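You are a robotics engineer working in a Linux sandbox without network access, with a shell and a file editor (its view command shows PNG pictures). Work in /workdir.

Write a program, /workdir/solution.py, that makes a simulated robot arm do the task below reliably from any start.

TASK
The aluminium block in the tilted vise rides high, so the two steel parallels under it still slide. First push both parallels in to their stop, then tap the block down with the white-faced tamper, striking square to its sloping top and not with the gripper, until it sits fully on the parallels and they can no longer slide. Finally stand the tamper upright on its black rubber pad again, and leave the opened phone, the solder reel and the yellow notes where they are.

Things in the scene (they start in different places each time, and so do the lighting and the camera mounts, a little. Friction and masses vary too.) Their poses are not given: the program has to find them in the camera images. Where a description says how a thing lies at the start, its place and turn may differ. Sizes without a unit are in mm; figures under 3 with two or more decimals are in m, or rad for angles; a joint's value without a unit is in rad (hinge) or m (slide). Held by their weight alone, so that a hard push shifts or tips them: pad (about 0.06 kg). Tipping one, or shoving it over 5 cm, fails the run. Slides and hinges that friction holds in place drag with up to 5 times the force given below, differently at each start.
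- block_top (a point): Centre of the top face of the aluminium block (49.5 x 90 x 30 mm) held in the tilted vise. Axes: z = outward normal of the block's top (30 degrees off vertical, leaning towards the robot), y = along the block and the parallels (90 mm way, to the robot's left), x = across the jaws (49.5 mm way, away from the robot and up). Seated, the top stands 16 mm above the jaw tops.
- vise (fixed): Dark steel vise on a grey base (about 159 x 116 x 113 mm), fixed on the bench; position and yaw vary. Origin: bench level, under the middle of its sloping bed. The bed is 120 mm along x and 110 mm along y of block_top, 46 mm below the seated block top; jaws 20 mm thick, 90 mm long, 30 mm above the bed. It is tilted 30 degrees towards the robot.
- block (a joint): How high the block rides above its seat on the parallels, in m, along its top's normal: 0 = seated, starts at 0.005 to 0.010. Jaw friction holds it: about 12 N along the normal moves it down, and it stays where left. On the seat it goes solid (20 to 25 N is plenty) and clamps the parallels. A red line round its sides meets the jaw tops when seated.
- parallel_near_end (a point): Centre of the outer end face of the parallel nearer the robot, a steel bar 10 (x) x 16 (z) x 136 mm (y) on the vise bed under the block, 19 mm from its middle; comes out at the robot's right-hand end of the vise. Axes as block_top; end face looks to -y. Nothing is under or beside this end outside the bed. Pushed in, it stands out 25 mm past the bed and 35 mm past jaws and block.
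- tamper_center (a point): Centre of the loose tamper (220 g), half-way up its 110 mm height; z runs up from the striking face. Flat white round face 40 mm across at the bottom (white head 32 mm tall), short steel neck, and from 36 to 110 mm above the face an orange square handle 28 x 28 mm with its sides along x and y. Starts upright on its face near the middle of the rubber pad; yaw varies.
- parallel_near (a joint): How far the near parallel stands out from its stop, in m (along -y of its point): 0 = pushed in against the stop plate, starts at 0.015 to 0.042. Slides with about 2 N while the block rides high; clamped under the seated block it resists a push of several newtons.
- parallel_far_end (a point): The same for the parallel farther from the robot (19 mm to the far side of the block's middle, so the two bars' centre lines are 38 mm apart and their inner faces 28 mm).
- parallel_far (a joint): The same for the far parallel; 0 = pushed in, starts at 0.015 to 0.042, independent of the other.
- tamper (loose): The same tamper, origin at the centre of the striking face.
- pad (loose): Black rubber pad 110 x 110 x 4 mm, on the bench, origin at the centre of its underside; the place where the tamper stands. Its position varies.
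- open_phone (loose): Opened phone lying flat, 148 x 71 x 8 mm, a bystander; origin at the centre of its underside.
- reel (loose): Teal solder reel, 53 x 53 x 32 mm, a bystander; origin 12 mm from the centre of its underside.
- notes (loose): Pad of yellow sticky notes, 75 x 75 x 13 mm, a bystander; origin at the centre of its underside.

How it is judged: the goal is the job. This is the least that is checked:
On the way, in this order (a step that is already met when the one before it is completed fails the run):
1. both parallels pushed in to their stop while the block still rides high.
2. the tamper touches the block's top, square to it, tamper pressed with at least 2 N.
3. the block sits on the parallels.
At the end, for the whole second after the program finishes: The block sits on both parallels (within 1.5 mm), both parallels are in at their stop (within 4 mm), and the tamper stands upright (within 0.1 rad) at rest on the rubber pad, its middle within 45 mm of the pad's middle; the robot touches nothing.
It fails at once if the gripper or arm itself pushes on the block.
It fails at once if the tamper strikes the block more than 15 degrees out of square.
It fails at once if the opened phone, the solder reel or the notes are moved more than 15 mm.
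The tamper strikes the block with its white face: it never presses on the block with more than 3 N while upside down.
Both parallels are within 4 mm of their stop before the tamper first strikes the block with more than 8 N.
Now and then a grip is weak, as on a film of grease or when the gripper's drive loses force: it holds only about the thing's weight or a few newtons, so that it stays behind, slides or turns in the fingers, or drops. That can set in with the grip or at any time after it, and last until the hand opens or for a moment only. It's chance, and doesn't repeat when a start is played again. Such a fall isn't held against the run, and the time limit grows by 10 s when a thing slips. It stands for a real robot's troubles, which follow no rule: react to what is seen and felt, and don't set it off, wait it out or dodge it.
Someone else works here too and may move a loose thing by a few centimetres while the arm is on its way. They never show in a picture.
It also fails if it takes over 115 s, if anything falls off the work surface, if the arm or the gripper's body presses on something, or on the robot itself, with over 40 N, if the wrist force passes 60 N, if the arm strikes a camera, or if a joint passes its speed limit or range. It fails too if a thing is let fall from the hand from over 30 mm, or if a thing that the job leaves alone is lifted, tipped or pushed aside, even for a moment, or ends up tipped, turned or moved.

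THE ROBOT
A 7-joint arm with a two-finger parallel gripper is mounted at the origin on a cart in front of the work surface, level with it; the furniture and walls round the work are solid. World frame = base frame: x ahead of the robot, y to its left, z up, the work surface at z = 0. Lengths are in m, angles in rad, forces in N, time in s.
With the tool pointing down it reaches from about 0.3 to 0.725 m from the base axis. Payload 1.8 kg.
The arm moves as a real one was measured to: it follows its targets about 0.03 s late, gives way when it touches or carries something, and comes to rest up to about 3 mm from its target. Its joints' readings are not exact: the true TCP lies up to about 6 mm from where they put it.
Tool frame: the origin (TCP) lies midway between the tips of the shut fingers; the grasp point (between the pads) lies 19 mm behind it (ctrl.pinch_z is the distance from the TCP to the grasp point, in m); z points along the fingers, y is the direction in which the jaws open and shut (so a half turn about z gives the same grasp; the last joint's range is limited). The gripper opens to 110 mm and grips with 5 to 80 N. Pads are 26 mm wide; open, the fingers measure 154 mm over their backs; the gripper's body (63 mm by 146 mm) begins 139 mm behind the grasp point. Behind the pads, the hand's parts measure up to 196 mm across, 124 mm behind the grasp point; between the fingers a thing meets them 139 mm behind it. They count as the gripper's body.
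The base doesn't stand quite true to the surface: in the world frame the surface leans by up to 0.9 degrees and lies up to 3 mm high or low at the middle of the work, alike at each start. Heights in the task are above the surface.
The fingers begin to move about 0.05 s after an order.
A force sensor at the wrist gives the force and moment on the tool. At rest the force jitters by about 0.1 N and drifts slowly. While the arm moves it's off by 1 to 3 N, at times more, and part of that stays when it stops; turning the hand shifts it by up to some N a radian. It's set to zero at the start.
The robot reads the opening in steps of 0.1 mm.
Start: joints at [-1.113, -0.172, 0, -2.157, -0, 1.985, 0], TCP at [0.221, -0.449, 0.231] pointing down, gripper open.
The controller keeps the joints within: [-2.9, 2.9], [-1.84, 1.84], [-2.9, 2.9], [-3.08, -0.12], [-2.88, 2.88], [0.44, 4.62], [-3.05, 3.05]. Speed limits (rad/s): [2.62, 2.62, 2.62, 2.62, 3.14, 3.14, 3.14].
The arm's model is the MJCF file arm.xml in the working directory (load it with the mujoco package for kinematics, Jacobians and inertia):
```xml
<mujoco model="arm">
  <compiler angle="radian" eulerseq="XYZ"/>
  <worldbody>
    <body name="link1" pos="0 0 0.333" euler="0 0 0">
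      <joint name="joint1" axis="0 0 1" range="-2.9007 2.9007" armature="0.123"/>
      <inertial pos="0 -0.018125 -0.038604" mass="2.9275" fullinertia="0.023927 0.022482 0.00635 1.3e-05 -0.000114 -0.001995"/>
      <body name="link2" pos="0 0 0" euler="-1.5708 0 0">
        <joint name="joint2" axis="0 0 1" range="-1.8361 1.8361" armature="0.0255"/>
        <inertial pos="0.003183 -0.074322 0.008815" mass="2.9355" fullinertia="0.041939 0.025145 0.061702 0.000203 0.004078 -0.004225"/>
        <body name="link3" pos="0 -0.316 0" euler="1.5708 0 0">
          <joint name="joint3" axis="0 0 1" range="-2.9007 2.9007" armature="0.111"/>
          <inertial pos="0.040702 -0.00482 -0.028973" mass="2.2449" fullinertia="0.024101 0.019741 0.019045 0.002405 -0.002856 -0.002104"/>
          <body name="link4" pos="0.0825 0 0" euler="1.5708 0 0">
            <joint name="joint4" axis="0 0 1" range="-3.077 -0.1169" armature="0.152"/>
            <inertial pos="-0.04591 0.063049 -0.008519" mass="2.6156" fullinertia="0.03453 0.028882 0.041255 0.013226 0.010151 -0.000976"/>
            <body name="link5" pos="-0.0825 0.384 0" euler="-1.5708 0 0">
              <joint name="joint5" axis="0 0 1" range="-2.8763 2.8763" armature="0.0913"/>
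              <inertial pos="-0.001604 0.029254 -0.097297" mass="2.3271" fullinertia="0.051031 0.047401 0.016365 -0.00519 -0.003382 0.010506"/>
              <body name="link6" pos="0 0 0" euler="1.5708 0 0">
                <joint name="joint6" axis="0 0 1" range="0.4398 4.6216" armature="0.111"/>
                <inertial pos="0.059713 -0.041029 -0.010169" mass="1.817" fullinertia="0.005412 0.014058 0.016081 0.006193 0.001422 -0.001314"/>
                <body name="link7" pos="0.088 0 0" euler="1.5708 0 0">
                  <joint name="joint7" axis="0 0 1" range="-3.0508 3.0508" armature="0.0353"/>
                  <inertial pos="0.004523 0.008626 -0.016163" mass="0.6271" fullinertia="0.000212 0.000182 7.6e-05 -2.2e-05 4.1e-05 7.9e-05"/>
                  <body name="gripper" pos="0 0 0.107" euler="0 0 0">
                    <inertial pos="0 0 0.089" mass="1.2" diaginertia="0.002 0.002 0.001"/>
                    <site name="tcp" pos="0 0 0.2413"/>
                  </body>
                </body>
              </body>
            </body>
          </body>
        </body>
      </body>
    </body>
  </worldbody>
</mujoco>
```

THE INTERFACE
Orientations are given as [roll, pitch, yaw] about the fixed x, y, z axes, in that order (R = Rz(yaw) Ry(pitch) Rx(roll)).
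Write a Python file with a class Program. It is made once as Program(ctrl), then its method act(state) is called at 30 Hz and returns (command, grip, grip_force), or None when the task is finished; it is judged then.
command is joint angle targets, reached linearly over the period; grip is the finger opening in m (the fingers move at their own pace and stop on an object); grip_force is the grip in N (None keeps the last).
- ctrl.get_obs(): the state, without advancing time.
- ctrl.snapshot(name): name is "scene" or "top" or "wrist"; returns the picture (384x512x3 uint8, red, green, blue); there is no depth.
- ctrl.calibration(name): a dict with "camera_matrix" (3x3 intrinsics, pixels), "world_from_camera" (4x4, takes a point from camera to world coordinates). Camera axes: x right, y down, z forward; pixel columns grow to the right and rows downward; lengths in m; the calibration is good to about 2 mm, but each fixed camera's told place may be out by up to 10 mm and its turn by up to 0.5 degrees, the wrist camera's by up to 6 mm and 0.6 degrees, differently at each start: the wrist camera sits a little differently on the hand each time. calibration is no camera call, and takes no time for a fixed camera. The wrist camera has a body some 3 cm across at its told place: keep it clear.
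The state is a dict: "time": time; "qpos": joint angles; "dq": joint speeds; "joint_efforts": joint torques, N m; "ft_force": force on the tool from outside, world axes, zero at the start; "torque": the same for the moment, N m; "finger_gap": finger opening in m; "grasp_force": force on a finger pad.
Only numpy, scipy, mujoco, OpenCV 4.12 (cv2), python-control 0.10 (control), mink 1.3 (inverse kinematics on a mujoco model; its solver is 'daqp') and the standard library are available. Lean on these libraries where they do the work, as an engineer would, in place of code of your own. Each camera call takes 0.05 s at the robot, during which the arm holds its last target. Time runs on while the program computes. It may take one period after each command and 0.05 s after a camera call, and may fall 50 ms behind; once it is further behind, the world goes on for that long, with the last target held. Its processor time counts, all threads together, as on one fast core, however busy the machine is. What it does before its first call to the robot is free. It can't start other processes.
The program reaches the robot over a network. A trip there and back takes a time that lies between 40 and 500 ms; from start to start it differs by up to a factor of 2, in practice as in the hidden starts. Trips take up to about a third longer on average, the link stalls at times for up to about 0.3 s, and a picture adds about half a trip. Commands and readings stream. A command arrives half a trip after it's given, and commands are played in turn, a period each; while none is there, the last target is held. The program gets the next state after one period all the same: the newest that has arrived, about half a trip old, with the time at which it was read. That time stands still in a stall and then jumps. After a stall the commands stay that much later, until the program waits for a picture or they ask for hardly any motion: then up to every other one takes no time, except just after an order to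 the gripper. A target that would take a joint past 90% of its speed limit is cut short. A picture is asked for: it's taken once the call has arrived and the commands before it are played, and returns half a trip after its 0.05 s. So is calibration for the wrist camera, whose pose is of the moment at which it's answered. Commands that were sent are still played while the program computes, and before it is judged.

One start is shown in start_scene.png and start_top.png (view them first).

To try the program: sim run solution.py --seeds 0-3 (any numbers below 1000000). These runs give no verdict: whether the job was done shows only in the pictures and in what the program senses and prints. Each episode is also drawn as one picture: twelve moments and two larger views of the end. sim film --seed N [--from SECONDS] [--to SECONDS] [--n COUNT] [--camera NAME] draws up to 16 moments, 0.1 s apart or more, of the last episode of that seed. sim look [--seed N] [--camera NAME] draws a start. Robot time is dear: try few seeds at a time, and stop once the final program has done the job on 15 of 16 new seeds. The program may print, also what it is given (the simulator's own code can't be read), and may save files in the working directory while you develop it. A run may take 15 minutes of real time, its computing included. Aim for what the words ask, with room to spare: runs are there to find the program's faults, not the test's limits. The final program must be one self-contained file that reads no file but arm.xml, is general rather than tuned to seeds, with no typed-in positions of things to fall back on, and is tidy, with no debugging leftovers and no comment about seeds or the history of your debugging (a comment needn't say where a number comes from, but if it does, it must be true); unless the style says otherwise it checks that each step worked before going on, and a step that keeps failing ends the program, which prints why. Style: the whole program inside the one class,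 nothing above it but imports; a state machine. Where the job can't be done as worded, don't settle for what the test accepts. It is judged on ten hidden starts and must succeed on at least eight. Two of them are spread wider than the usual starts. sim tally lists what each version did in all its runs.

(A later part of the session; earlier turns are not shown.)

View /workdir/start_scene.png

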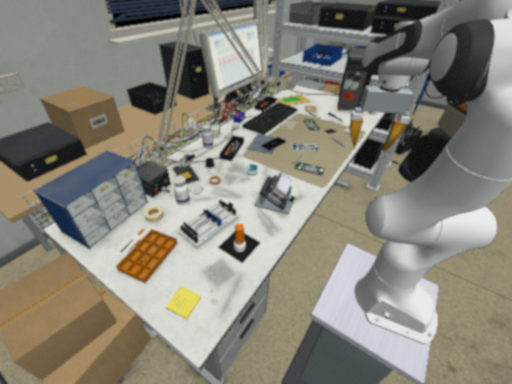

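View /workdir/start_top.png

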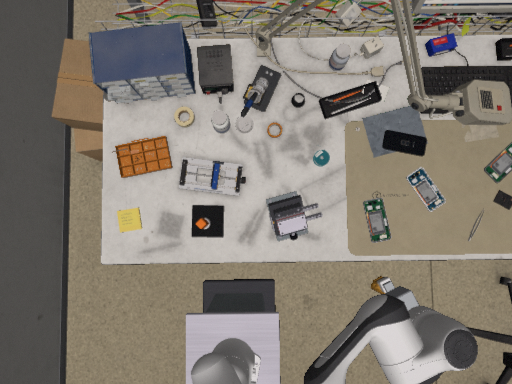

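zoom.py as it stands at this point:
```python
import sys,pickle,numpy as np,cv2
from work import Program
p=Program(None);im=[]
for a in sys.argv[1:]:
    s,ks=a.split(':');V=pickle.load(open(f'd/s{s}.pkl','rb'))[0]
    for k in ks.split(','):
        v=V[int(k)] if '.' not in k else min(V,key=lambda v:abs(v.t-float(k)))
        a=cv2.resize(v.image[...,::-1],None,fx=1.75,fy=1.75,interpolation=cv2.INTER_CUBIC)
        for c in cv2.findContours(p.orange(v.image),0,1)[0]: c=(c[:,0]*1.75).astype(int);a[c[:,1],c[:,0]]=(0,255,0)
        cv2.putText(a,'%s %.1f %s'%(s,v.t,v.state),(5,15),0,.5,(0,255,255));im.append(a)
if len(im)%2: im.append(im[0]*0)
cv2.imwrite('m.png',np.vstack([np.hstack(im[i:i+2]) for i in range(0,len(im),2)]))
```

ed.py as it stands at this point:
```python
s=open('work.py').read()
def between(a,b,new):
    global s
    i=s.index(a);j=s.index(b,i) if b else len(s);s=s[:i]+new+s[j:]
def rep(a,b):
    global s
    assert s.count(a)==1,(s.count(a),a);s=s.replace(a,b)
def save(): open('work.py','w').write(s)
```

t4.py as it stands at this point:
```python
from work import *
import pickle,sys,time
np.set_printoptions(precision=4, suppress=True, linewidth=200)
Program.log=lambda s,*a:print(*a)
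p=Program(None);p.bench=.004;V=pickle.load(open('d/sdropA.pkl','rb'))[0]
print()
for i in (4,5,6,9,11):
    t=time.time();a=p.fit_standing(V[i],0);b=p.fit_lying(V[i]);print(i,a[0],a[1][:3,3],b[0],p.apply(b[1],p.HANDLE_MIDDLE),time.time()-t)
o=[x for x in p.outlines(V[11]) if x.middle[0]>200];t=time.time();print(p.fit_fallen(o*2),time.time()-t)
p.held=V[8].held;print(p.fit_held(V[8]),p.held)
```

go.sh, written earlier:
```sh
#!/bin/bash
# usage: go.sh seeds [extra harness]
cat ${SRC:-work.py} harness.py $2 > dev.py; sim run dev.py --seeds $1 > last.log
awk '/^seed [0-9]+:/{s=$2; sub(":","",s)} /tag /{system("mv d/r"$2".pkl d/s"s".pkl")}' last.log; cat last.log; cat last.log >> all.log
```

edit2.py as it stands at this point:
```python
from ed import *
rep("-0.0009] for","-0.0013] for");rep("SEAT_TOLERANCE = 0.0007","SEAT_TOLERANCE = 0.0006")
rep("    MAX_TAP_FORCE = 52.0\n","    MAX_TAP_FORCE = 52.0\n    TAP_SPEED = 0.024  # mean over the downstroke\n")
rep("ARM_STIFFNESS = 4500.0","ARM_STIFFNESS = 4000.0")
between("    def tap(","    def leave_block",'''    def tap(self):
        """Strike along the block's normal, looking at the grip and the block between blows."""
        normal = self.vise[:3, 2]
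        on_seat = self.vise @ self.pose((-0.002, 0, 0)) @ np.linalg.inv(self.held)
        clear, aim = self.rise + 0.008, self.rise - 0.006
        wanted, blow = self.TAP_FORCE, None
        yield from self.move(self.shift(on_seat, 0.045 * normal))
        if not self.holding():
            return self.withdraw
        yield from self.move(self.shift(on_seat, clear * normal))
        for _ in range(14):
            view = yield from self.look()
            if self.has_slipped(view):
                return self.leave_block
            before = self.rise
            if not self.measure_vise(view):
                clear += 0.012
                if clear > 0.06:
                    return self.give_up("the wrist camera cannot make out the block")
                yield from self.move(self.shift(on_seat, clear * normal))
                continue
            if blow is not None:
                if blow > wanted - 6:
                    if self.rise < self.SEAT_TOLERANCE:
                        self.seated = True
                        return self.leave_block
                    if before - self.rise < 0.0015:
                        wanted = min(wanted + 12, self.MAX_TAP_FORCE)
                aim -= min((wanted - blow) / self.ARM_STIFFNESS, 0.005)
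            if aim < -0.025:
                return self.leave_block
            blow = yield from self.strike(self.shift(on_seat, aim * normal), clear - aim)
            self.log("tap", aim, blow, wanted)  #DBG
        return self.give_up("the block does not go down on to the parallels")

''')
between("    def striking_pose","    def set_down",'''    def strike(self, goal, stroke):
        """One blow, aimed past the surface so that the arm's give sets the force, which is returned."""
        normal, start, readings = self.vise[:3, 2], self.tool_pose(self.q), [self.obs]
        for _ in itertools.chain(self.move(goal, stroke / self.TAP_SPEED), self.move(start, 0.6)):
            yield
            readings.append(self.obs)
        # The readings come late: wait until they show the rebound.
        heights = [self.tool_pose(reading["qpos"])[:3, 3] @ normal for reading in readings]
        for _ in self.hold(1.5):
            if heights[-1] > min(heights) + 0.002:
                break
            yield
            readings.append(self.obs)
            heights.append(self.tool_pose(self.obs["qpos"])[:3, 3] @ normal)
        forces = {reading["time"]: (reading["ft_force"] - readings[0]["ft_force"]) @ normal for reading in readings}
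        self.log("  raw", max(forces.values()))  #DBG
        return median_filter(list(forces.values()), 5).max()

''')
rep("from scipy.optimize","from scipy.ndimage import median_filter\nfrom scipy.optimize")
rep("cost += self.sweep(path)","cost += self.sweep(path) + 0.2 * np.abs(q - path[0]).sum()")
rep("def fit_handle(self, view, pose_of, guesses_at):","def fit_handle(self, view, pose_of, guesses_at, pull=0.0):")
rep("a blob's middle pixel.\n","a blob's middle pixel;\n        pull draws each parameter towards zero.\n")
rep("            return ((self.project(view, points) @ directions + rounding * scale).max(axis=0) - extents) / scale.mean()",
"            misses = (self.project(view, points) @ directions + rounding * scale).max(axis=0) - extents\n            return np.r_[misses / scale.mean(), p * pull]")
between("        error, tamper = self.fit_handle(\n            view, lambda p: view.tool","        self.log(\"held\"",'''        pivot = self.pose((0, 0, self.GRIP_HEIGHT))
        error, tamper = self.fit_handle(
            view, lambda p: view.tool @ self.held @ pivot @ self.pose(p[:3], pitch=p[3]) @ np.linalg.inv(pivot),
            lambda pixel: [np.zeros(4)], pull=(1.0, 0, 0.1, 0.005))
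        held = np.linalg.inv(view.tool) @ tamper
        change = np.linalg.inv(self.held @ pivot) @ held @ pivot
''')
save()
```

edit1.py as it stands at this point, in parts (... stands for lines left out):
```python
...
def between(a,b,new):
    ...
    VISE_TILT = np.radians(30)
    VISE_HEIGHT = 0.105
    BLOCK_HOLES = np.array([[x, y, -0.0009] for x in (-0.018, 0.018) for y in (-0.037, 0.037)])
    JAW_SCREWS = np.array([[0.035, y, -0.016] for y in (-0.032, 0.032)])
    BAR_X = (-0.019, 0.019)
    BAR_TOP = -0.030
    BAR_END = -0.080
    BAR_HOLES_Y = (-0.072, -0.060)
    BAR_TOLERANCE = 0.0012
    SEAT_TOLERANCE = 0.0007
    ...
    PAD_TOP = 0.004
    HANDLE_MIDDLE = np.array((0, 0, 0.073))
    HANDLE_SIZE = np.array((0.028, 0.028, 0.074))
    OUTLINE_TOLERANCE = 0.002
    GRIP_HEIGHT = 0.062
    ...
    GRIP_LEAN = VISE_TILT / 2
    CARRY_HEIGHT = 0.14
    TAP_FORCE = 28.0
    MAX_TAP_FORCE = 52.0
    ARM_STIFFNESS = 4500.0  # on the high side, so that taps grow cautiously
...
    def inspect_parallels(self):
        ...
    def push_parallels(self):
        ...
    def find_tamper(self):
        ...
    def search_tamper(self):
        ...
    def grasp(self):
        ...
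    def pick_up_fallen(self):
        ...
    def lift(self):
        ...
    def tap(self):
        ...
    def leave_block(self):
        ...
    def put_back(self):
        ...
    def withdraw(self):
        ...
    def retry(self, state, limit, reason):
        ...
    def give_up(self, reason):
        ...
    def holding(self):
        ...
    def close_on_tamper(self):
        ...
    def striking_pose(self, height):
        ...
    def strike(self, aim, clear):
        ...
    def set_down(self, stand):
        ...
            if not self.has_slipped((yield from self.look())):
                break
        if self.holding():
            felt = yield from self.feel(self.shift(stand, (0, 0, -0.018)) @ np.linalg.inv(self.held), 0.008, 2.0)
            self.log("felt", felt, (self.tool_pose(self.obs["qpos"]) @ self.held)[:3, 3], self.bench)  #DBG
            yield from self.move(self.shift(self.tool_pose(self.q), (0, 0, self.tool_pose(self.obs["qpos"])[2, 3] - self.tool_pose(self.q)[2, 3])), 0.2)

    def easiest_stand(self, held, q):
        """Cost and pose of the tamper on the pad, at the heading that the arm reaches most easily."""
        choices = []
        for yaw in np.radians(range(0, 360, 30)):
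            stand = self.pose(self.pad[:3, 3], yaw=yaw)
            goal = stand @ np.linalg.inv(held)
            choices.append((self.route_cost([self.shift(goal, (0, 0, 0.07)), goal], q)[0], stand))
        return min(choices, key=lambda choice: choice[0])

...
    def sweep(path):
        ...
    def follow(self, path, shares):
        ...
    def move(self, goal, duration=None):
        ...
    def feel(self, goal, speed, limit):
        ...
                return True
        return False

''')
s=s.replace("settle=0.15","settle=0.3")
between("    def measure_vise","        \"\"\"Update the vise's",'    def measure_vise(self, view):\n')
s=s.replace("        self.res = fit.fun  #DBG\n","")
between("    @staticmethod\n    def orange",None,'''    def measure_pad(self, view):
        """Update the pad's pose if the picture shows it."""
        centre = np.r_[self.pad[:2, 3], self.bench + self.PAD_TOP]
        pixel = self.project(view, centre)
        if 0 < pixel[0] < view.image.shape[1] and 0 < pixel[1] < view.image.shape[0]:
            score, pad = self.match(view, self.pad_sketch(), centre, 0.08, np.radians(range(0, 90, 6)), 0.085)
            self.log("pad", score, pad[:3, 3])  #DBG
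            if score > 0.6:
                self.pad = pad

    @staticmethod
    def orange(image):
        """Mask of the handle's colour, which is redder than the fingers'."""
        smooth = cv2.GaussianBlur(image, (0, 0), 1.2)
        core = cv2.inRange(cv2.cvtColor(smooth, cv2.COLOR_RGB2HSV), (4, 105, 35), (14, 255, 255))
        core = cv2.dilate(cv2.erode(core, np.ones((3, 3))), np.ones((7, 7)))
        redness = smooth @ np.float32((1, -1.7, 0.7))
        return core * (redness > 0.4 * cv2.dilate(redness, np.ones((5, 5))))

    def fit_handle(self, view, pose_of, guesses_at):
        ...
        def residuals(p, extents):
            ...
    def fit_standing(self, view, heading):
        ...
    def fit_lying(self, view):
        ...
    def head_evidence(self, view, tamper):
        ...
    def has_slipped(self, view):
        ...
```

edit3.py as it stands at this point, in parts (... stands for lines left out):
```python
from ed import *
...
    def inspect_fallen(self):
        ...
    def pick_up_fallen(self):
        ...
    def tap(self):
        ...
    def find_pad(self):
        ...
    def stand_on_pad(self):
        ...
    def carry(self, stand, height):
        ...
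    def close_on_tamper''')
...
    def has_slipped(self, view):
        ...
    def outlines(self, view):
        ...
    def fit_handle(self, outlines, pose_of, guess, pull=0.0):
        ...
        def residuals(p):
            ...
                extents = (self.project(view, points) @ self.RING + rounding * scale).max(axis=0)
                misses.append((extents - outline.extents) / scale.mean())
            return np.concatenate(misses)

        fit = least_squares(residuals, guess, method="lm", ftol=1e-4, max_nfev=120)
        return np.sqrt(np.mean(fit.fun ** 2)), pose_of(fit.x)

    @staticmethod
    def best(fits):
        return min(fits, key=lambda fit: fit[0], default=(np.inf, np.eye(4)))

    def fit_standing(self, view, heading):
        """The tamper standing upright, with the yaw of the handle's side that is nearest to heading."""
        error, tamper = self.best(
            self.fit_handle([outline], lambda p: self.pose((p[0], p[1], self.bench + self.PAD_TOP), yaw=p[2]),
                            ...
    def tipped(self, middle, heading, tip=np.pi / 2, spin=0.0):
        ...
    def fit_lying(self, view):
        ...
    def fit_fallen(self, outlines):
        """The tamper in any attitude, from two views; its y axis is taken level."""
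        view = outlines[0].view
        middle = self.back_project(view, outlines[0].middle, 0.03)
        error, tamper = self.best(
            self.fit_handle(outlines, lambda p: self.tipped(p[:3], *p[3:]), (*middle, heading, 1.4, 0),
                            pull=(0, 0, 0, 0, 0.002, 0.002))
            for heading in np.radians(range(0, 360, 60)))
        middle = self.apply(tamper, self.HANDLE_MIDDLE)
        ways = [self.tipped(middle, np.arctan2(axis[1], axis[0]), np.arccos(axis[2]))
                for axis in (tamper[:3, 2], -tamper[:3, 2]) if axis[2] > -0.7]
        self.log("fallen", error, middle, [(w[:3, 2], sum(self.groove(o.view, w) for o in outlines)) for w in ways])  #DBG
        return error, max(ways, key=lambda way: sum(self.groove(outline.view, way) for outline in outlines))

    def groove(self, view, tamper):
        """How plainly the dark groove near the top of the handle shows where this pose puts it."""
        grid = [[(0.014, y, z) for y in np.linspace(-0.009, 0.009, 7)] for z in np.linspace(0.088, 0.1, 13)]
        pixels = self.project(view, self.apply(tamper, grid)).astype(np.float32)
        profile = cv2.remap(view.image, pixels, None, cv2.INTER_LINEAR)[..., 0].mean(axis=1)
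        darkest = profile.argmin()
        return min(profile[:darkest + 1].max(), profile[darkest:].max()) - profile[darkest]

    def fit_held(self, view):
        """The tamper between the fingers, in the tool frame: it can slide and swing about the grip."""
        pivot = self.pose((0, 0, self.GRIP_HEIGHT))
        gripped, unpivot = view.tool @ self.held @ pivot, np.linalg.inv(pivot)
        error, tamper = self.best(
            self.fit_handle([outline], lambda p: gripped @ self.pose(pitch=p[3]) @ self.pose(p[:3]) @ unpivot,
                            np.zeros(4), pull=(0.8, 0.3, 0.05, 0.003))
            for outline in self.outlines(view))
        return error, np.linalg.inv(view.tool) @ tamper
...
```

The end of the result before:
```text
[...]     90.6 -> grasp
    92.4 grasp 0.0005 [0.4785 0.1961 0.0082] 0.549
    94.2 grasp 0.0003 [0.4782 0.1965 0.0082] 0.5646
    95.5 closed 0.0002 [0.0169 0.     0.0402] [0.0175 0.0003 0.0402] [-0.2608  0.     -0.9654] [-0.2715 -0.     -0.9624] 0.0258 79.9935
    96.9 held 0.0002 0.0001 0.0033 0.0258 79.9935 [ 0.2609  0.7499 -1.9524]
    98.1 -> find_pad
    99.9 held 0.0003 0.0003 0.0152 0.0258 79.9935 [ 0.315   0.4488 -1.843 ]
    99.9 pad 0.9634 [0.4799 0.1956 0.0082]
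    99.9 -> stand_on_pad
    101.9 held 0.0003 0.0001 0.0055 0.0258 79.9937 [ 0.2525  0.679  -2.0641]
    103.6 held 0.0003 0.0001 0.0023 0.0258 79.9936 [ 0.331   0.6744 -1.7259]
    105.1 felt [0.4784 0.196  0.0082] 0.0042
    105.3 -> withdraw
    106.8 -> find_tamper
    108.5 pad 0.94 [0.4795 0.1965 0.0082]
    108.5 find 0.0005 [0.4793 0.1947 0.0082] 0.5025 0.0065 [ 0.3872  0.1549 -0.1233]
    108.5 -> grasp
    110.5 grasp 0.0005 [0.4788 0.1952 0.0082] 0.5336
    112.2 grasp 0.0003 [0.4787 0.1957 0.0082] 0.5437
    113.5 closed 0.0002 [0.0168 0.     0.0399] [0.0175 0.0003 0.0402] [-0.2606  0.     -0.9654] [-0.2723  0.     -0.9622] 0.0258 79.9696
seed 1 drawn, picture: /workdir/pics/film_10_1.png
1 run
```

```bash
cd /workdir; cp d/s1.pkl d/sdropB.pkl; python zoom.py 1:11,12,13,14,16,17
```

View /workdir/m.png

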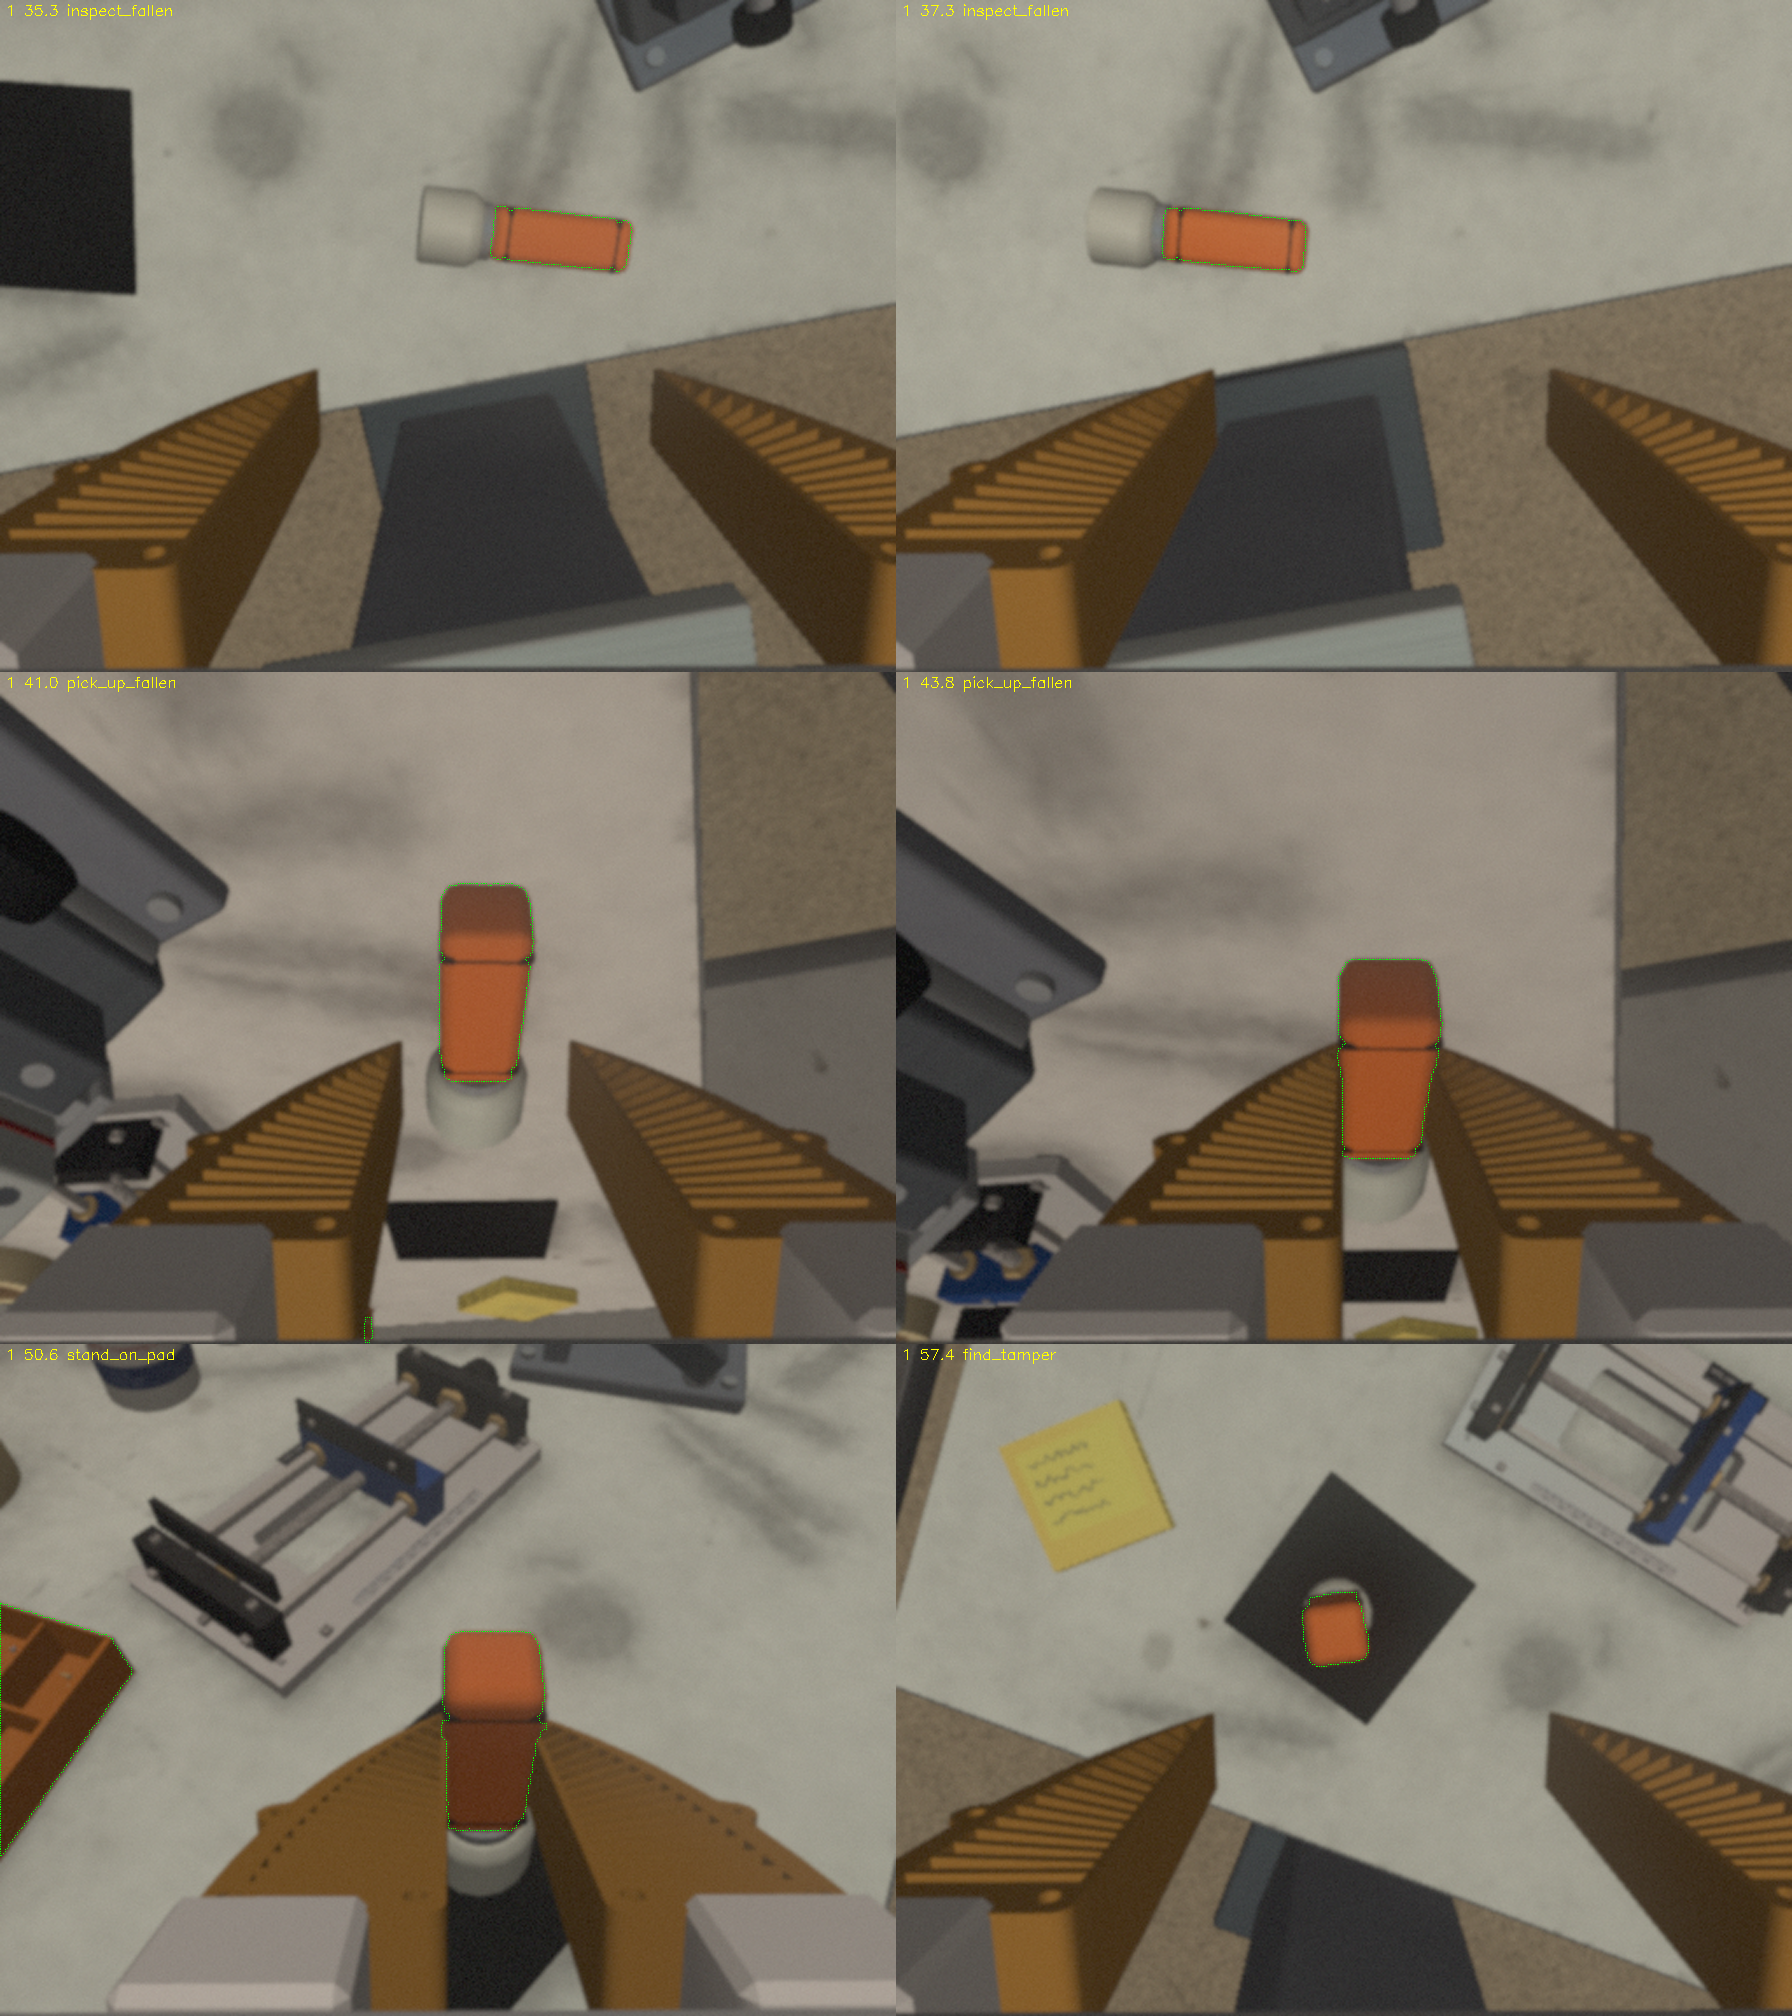

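```bash
cd /workdir; cat > edit4.py <<'E'
from ed import *
import ed
between("    def set_down","    def easiest_stand","")
between("    def measure_pad","    @staticmethod\n    def orange",'''    def measure_pad(self, view):
        """Update the pad's pose, and report whether the picture shows it."""
        centre = np.r_[self.pad[:2, 3], self.bench + self.PAD_TOP]
        pixel = self.project(view, centre)
        if not (0 < pixel[0] < view.image.shape[1] and 0 < pixel[1] < view.image.shape[0]):
            return False
        score, pad = self.match(view, self.pad_sketch(), centre, 0.08, np.radians(range(0, 90, 6)), 0.085)
        self.log("pad", score, pad[:3, 3])  #DBG
        if score < 0.65:
            return False
        self.pad = pad
        return True

''')
between("    def groove","    def fit_held",'''    def head_contrast(self, view, tamper):
        """How plainly the two sides of the white head show where this pose puts them."""
        across = np.cross(tamper[:3, 2], tamper[:3, 3] - view.pose[:3, 3])
        radii = np.linspace(0.015, 0.025, 11)[:, None, None] * across / np.linalg.norm(across)
        axis = self.apply(tamper, [(0, 0, z) for z in np.linspace(0.004, 0.022, 13)])
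        contrast = 0.0
        for side in (-1, 1):
            pixels = self.project(view, axis + side * radii).astype(np.float32)
            strip = cv2.remap(view.image, pixels, None, cv2.INTER_LINEAR).mean(axis=2)
            contrast += np.log(2 + np.abs(np.median(strip[3:] - strip[:-3], axis=1)).max())
        return contrast

''')
ed.s=ed.s.replace("self.groove(","self.head_contrast(")
rep('''            return self.withdraw
        yield from self.move(self.shift(goal, (0, 0, self.CARRY_HEIGHT)))
''','''            return self.withdraw
        self.held = self.held_as_seen
        yield from self.move(self.shift(goal, (0, 0, self.CARRY_HEIGHT)))
''')
save()
E
python edit4.py; cat >> t4.py <<'E'
V=pickle.load(open('d/sdropB.pkl','rb'))[0];p.fit_fallen([p.outlines(V[i])[0] for i in (11,12)]);p.fit_fallen([p.outlines(V[i])[0] for i in (11,12,13)])
E
python t4.py | grep fallen; ./go.sh 4-11 >/dev/null; cat > brief.sh <<'E'
grep -vE " tag | mount |-> (insp|push|find_pad|stand|leave)| raw | grasp 0.000| pad 0.[89]" last.log | awk '!($2=="held" && $3<0.001 && $4<0.0015 && $5<0.03 && $7>70)' | sed -E 's/vise ([0-9.]+) \[.*\] mm/vise \1/' | cut -c1-190
E
bash brief.sh
```

```text
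fallen 0.00023166620596735447 [0.5892 0.1136 0.042 ] [(array([0.9764, 0.162 , 0.143 ]), np.float64(14.96123258733516)), (array([-0.9764, -0.162 , -0.143 ]), np.float64(8.143743412740085))]
fallen 0.0006082303629037494 [ 0.3983 -0.0794  0.0202] [(array([-0.2893, -0.9553,  0.0612]), np.float64(15.098924863634409)), (array([ 0.2893,  0.9553, -0.0612]), np.float64(6.4189085619349235))]
fallen 0.0006875777749080087 [ 0.3984 -0.0796  0.0221] [(array([0.2949, 0.9541, 0.0519]), np.float64(9.546812608597389)), (array([-0.2949, -0.9541, -0.0519]), np.float64(22.766262365207304))]
seed 4: ran (53.67 s, 0.68 s of it while the program computed)
  peaks (forces smoothed over 0.04 s; joint_speed as a share of its limit): {'wrist_N': 21.88, 'joint_speed': 0.37}
  printed:
    1.0 0.8928 [ 0.536  -0.1473  0.105 ] 0.905 [0.4788 0.0393 0.004 ]
    3.6 vise 0.88 [ 7.9198 28.6453 28.4967] res 0.14
    17.5 vise 0.84 [7.8848 0.2613 0.1076] res 0.20
    17.5 -> find_tamper
    19.7 find 0.0008 [0.4976 0.021  0.0077] -0.1186 0.0073 [ 0.4078  0.0052 -0.1334]
    19.7 -> grasp
    24.6 closed 0.0006 [0.0165 0.     0.04  ] [0.0171 0.0006 0.0407] [-0.2604  0.     -0.9655] [-0.2718  0.     -0.9623] 0.0258 79.6971
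    27.2 -> tap
    30.8 vise 0.72 [ 7.6225 -0.1421 -0.1936] res 0.18
    32.1 tap 0.0019 9.5223 28.0
    32.9 vise 0.73 [ 5.8368 -0.075  -0.1997] res 0.19
    34.5 tap -0.0027 11.1299 28.0
    35.2 vise 0.72 [ 1.7685 -0.115  -0.1819] res 0.16
    36.9 tap -0.007 17.0638 28.0
    37.8 vise 0.72 [-0.0223 -0.0876 -0.1957] res 0.16
    39.6 tap -0.0097 23.9363 28.0
    40.4 vise 0.72 [ 0.0058 -0.0832 -0.175 ] res 0.14
    48.7 felt [0.4878 0.0314 0.0077] 0.0037
    48.9 -> withdraw
    50.4 -> find_tamper
    52.1 find 0.0007 [0.488  0.0301 0.0077] 0.0071 0.0063 [ 0.3886  0.017  -0.1202]
    Done: the parallels are in, the block is seated and the tamper stands on its pad.
    52.1 -> None
seed 5: ran (55.89 s, 0.67 s of it while the program computed)
  peaks (forces smoothed over 0.04 s; joint_speed as a share of its limit): {'wrist_N': 22.23, 'joint_speed': 0.39}
  printed:
    1.2 0.8804 [ 0.5329 -0.2291  0.105 ] 0.8744 [0.4222 0.1618 0.004 ]
    3.7 vise 0.85 [ 6.5737 33.4559 38.5364] res 0.13
    18.1 vise 0.83 [6.6712 0.2665 0.0915] res 0.15
    18.1 -> find_tamper
    20.8 find 0.0008 [0.4029 0.1678 0.0072] -0.3802 0.0065 [ 0.298   0.1565 -0.0983]
    20.8 -> grasp
    25.7 closed 0.0006 [0.0149 0.     0.0406] [0.0169 0.001  0.0409] [-0.2592  0.     -0.9658] [-0.2922 -0.     -0.9563] 0.0259 79.6349
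    28.3 -> tap
    32.6 vise 0.73 [ 6.2826 -0.1736 -0.2695] res 0.13
    33.9 tap 0.0007 6.305 28.0
    34.7 vise 0.73 [ 4.722  -0.099  -0.2455] res 0.15
    36.2 tap -0.0043 11.1872 28.0
    37.0 vise 0.73 [ 1.5562 -0.0634 -0.1858] res 0.10
    38.8 tap -0.0085 18.6442 28.0
    39.5 vise 0.72 [ 0.1149 -0.1392 -0.2409] res 0.12
    41.3 tap -0.0109 24.4298 28.0
    42.1 vise 0.73 [ 0.0218 -0.1165 -0.1804] res 0.10
    50.8 felt [0.4241 0.1588 0.0071] 0.0032
    51.0 -> withdraw
    52.6 -> find_tamper
    54.4 find 0.0009 [0.4256 0.1575 0.0072] 0.4923 0.0063 [ 0.3341  0.1204 -0.1126]
    Done: the parallels are in, the block is seated and the tamper stands on its pad.
    54.4 -> None
seed 6: ran (69.33 s, 0.7 s of it while the program computed)
  peaks (forces smoothed over 0.04 s; joint_speed as a share of its limit): {'wrist_N': 23.81, 'joint_speed': 0.37}
  printed:
    1.3 0.8992 [ 0.5045 -0.2049  0.105 ] 0.9035 [0.4428 0.1097 0.004 ]
    3.9 vise 0.88 [ 5.9692 35.5952 29.5217] res 0.12
    18.3 vise 0.88 [5.9901 0.1586 0.1028] res 0.18
    18.3 -> find_tamper
    20.9 find 0.0009 [0.4485 0.1135 0.0084] -0.0087 0.0066 [ 0.3539  0.0986 -0.1181]
    20.9 -> grasp
    26.3 closed 0.0008 [0.0163 0.     0.0402] [0.019  0.0011 0.0407] [-0.2604  0.     -0.9655] [-0.3023  0.     -0.9532] 0.0261 38.5955
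    27.9 held 0.0008 0.0002 0.0037 0.0261 38.5955 [-0.4239  0.0449 -2.4759]
    28.6 -> withdraw
    30.1 -> find_tamper
    32.0 find 0.001 [0.4482 0.1121 0.0084] -0.0294 0.0064 [ 0.3514  0.0936 -0.1088]
    32.0 -> grasp
    37.4 closed 0.0011 [0.0162 0.     0.0402] [0.0186 0.0011 0.0404] [-0.2604  0.     -0.9655] [-0.2955  0.     -0.9554] 0.0252 79.8458
    38.9 held 0.001 0.0004 0.004 0.0252 79.8458 [-0.5307  0.0781 -2.5291]
    40.1 -> tap
    42.7 held 0.0011 0.0005 0.0069 0.0252 79.8466 [-0.4306  0.2527 -2.7097]
    44.5 held 0.001 0.0006 0.006 0.0252 79.8466 [-0.3438  0.0962 -2.7864]
    44.5 vise 0.72 [ 5.8619 -0.0664 -0.1412] res 0.09
    45.9 tap -0.0 10.6224 28.0
    46.8 held 0.0011 0.0006 0.0047 0.0252 79.8467 [-0.3319  0.0549 -2.8772]
    46.8 vise 0.71 [ 5.1326 -0.0805 -0.168 ] res 0.18
    48.6 tap -0.0044 11.1619 28.0
    49.4 held 0.0011 0.0005 0.0053 0.0252 79.8475 [-0.2529  0.0532 -2.8916]
    49.4 vise 0.71 [ 0.5558 -0.2132 -0.2117] res 0.12
    51.2 tap -0.0086 21.4085 28.0
    52.2 held 0.0011 0.0002 0.0113 0.0252 79.8477 [-0.3783  0.169  -2.7035]
    52.2 vise 0.70 [ 0.1995 -0.0682 -0.1538] res 0.10
    54.1 tap -0.0102 25.7447 28.0
    55.0 held 0.001 0.0008 0.001 0.0252 79.85 [-0.3506 -0.0069 -2.7739]
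    55.0 vise 0.70 [ 0.0918 -0.1264 -0.1628] res 0.12
    58.5 held 0.0011 0.0002 0.0009 0.0252 79.8495 [-0.4929 -0.0259 -2.5843]
    60.6 held 0.0011 0.0001 0.0017 0.0252 79.8492 [-0.4341  0.1811 -2.7419]
    62.5 held 0.001 0.0002 0.0003 0.0252 79.8492 [-0.5262  0.2058 -2.5513]
    64.1 felt [0.4484 0.1129 0.0084] 0.0044
    64.3 -> withdraw
    65.8 -> find_tamper
    67.8 find 0.0009 [0.4491 0.1115 0.0084] -0.0048 0.0063 [ 0.3522  0.0928 -0.1108]
    Done: the parallels are in, the block is seated and the tamper stands on its pad.
    67.8 -> None
seed 7: ran (52.31 s, 0.64 s of it while the program computed)
  peaks (forces smoothed over 0.04 s; joint_speed as a share of its limit): {'wrist_N': 21.74, 'joint_speed': 0.45}
  printed:
    1.1 0.8203 [ 0.4339 -0.1493  0.105 ] 0.9115 [0.4932 0.1015 0.004 ]
    3.6 vise 0.79 [ 7.7881 16.2247 28.9663] res 0.20
    17.2 vise 0.83 [7.7326 0.2322 0.1315] res 0.22
    17.2 -> find_tamper
    19.6 find 0.0007 [0.5032 0.1033 0.0081] -0.27 0.0073 [ 0.4561  0.0279 -0.1309]
    19.6 -> grasp
    24.7 closed 0.0003 [0.0163 0.     0.0403] [0.0176 0.0002 0.0403] [-0.26    0.     -0.9656] [-0.2826 -0.     -0.9592] 0.0258 79.6948
    27.4 -> tap
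    31.5 vise 0.73 [ 7.3012  0.0078 -0.1384] res 0.17
    32.8 tap 0.0017 10.0438 28.0
    33.6 vise 0.73 [ 5.0813  0.052  -0.0745] res 0.16
    35.1 tap -0.0028 11.1262 28.0
    35.9 vise 0.72 [ 0.4053  0.0226 -0.1219] res 0.17
    37.6 tap -0.007 23.4046 28.0
    38.4 vise 0.72 [-0.065   0.0698 -0.0941] res 0.16
    47.2 felt [0.4959 0.1036 0.0081] 0.0041
    47.5 -> withdraw
    49.0 -> find_tamper
    50.8 find 0.0007 [0.4957 0.1015 0.0081] -0.0163 0.0062 [ 0.3971  0.0853 -0.1174]
    Done: the parallels are in, the block is seated and the tamper stands on its pad.
    50.8 -> None
seed 8: ran (58.71 s, 0.65 s of it while the program computed)
  peaks (forces smoothed over 0.04 s; joint_speed as a share of its limit): {'wrist_N': 22.96, 'joint_speed': 0.37}
  printed:
    1.7 0.8789 [ 0.473  -0.1595  0.105 ] 0.9296 [0.4495 0.0757 0.004 ]
    4.3 vise 0.86 [ 7.5427 15.8076 20.0559] res 0.16
    17.6 vise 0.87 [7.4567 0.2405 0.116 ] res 0.15
    17.6 -> find_tamper
    20.3 find 0.0006 [0.4504 0.0683 0.0079] 0.951 0.0069 [ 0.3892 -0.0071 -0.1214]
    20.3 -> grasp
    25.8 closed 0.0003 [0.0167 0.     0.0402] [ 0.0181 -0.0001  0.0406] [-0.2595  0.     -0.9657] [-0.2847  0.     -0.9586] 0.0259 79.7006
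    27.5 held 0.0003 0.0002 0.0029 0.0258 49.0515 [ 0.8953  0.5056 -2.2967]
    28.7 -> tap
    31.2 held 0.0002 0.0001 0.0037 0.0258 49.0515 [ 0.6734  0.1246 -2.2151]
    33.0 held 0.0003 0.0004 0.0016 0.0258 49.0515 [ 0.3643 -0.1833 -2.084 ]
    33.0 vise 0.70 [ 7.1096 -0.0298 -0.1531] res 0.12
    34.4 tap 0.0015 6.4205 28.0
    35.4 held 0.0003 0.0017 0.0032 0.0252 80.0002 [ 0.7885  0.0285 -2.209 ]
    35.4 vise 0.69 [ 6.5449 -0.0182 -0.2278] res 0.13
    37.0 tap -0.0035 11.3079 28.0
    38.0 held 0.0003 0.0017 0.0013 0.0252 80.0004 [ 0.6449 -0.0114 -2.2579]
    38.0 vise 0.69 [ 2.8526  0.0058 -0.1699] res 0.12
    39.8 tap -0.0077 15.1333 28.0
    40.8 held 0.0003 0.0018 0.0004 0.0252 80.0001 [ 0.7737 -0.0412 -2.0477]
    40.8 vise 0.69 [ 0.0948 -0.0468 -0.1931] res 0.14
    42.8 tap -0.0109 24.5278 28.0
    43.7 held 0.0003 0.0015 0.0052 0.0252 80.0001 [ 0.6814  0.0278 -2.1222]
    43.7 vise 0.69 [ 0.0056  0.0275 -0.1479] res 0.11
    47.1 held 0.0003 0.0022 0.0165 0.0252 80.0001 [ 0.7619 -0.0185 -2.1384]
    49.4 held 0.0003 0.0023 0.013 0.0252 80.0001 [ 0.7228 -0.0427 -2.224 ]
    51.4 held 0.0003 0.0022 0.0179 0.0252 80.0001 [ 0.7492 -0.0935 -2.2289]
    53.3 felt [0.4534 0.0772 0.0061] 0.0039
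    53.5 -> withdraw
    55.0 -> find_tamper
    57.1 find 0.0007 [0.4543 0.0744 0.0079] -0.0455 0.0065 [ 0.3551  0.0619 -0.1237]
    Done: the parallels are in, the block is seated and the tamper stands on its pad.
    57.1 -> None
seed 9: ran (62.08 s, 0.63 s of it while the program computed)
  peaks (forces smoothed over 0.04 s; joint_speed as a share of its limit): {'wrist_N': 20.51, 'joint_speed': 0.36}
  printed:
    1.6 0.7602 [ 0.4438 -0.3031  0.105 ] 0.9205 [0.4783 0.2572 0.004 ]
    4.0 vise 0.80 [ 9.5144 39.0775 39.7477] res 0.44
    19.0 vise 0.84 [9.309  0.2888 0.2202] res 0.10
    19.0 -> find_tamper
    22.1 find 0.0011 [0.4888 0.2693 0.0087] -0.0704 0.0067 [ 0.3986  0.2591 -0.1221]
    22.1 -> grasp
    27.6 closed 0.0007 [0.015  0.     0.0405] [0.0174 0.0007 0.0404] [-0.2598  0.     -0.9657] [-0.2984  0.     -0.9544] 0.026 79.0575
    30.5 -> tap
    36.0 vise 0.70 [ 8.9482 -0.1319 -0.2178] res 0.14
    37.6 tap 0.0033 6.8974 28.0
    38.5 vise 0.70 [ 7.4594 -0.1461 -0.1478] res 0.14
    40.2 tap -0.0017 11.158 28.0
    41.2 vise 0.70 [ 3.9899 -0.0533 -0.1277] res 0.12
    43.0 tap -0.0059 12.2263 28.0
    44.0 vise 0.69 [ 0.3748  0.0075 -0.0899] res 0.16
    46.0 tap -0.0098 22.0379 28.0
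    47.0 vise 0.69 [ 0.3379 -0.0396 -0.2048] res 0.18
    56.8 felt [0.4721 0.2548 0.0087] 0.0047
    57.1 -> withdraw
    58.5 -> find_tamper
    60.5 find 0.001 [0.4742 0.2542 0.0087] 0.5691 0.0061 [ 0.3883  0.2069 -0.1096]
    Done: the parallels are in, the block is seated and the tamper stands on its pad.
    60.5 -> None
seed 10: ran (56.83 s, 0.63 s of it while the program computed)
  peaks (forces smoothed over 0.04 s; joint_speed as a share of its limit): {'wrist_N': 23.34, 'joint_speed': 0.39}
  printed:
    1.3 0.8924 [ 0.5076 -0.2125  0.105 ] 0.9342 [0.4799 0.0371 0.004 ]
    4.0 vise 0.86 [ 6.8139 29.0496 23.6389] res 0.14
    17.9 vise 0.87 [6.904  0.1889 0.0255] res 0.19
    17.9 -> find_tamper
    20.4 find 0.0009 [0.4767 0.0152 0.0083] 0.0373 0.0062 [ 0.3796 -0.016  -0.0998]
    20.4 -> grasp
    25.7 closed 0.0002 [0.0166 0.     0.0401] [0.0185 0.0002 0.0402] [-0.261   0.     -0.9653] [-0.2921 -0.     -0.9564] 0.0258 79.9575
    28.4 -> tap
    32.5 vise 0.69 [ 6.4124 -0.2436 -0.3641] res 0.18
    33.9 tap 0.0009 10.6845 28.0
    34.8 vise 0.69 [ 5.286  -0.1896 -0.3583] res 0.15
    36.3 tap -0.0034 11.1182 28.0
    37.2 vise 0.69 [ 0.9273 -0.1833 -0.2454] res 0.16
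    39.0 tap -0.0076 19.9911 28.0
    39.9 vise 0.69 [-0.0724 -0.2622 -0.3323] res 0.21
    41.7 tap -0.0096 24.8914 28.0
    42.6 vise 0.69 [-0.0025 -0.2168 -0.349 ] res 0.15
    51.7 felt [0.4824 0.0318 0.0083] 0.0043
    51.9 -> withdraw
    53.5 -> find_tamper
    55.3 find 0.0008 [0.4829 0.0307 0.0083] -0.0066 0.006 [ 0.3843  0.0185 -0.115 ]
    Done: the parallels are in, the block is seated and the tamper stands on its pad.
    55.3 -> None
seed 11: ran (52.26 s, 0.56 s of it while the program computed)
  peaks (forces smoothed over 0.04 s; joint_speed as a share of its limit): {'wrist_N': 21.53, 'joint_speed': 0.39}
  printed:
    1.1 0.8356 [ 0.4689 -0.0977  0.105 ] 0.937 [0.4107 0.1006 0.004 ]
    3.7 vise 0.78 [ 6.7943 25.1504 31.4056] res 0.18
    17.6 vise 0.79 [6.8963 0.6124 0.3759] res 0.12
    17.6 -> find_tamper
    19.9 find 0.0007 [0.4212 0.1112 0.0076] 0.357 0.0072 [ 0.3291  0.0943 -0.1329]
    19.9 -> grasp
    25.0 closed 0.0004 [0.0165 0.     0.0405] [0.019  0.0004 0.0411] [-0.2607  0.     -0.9654] [-0.3025  0.     -0.9531] 0.026 79.297
    27.6 -> tap
    31.5 vise 0.67 [6.6167 0.253  0.1119] res 0.17
    32.9 tap 0.0009 9.2365 28.0
    33.6 vise 0.66 [4.6576 0.3138 0.0835] res 0.15
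    35.2 tap -0.0038 11.1395 28.0
    36.0 vise 0.65 [0.5153 0.2398 0.0643] res 0.17
    37.8 tap -0.008 23.5442 28.0
    38.5 vise 0.65 [0.2154 0.2189 0.0111] res 0.23
    47.2 felt [0.4266 0.0967 0.0073] 0.0036
    47.4 -> withdraw
    48.9 -> find_tamper
    50.8 find 0.0007 [0.4285 0.0936 0.0076] -0.003 0.0064 [ 0.331   0.0758 -0.1218]
    Done: the parallels are in, the block is seated and the tamper stands on its pad.
    50.8 -> None
seed 4 drawn, picture: /workdir/pics/film_18_4.png
seed 5 drawn, picture: /workdir/pics/film_18_5.png
seed 6 drawn, picture: /workdir/pics/film_18_6.png
seed 7 drawn, picture: /workdir/pics/film_18_7.png
seed 8 drawn, picture: /workdir/pics/film_18_8.png
seed 9 drawn, picture: /workdir/pics/film_18_9.png
seed 10 drawn, picture: /workdir/pics/film_18_10.png
seed 11 drawn, picture: /workdir/pics/film_18_11.png
8 run
```

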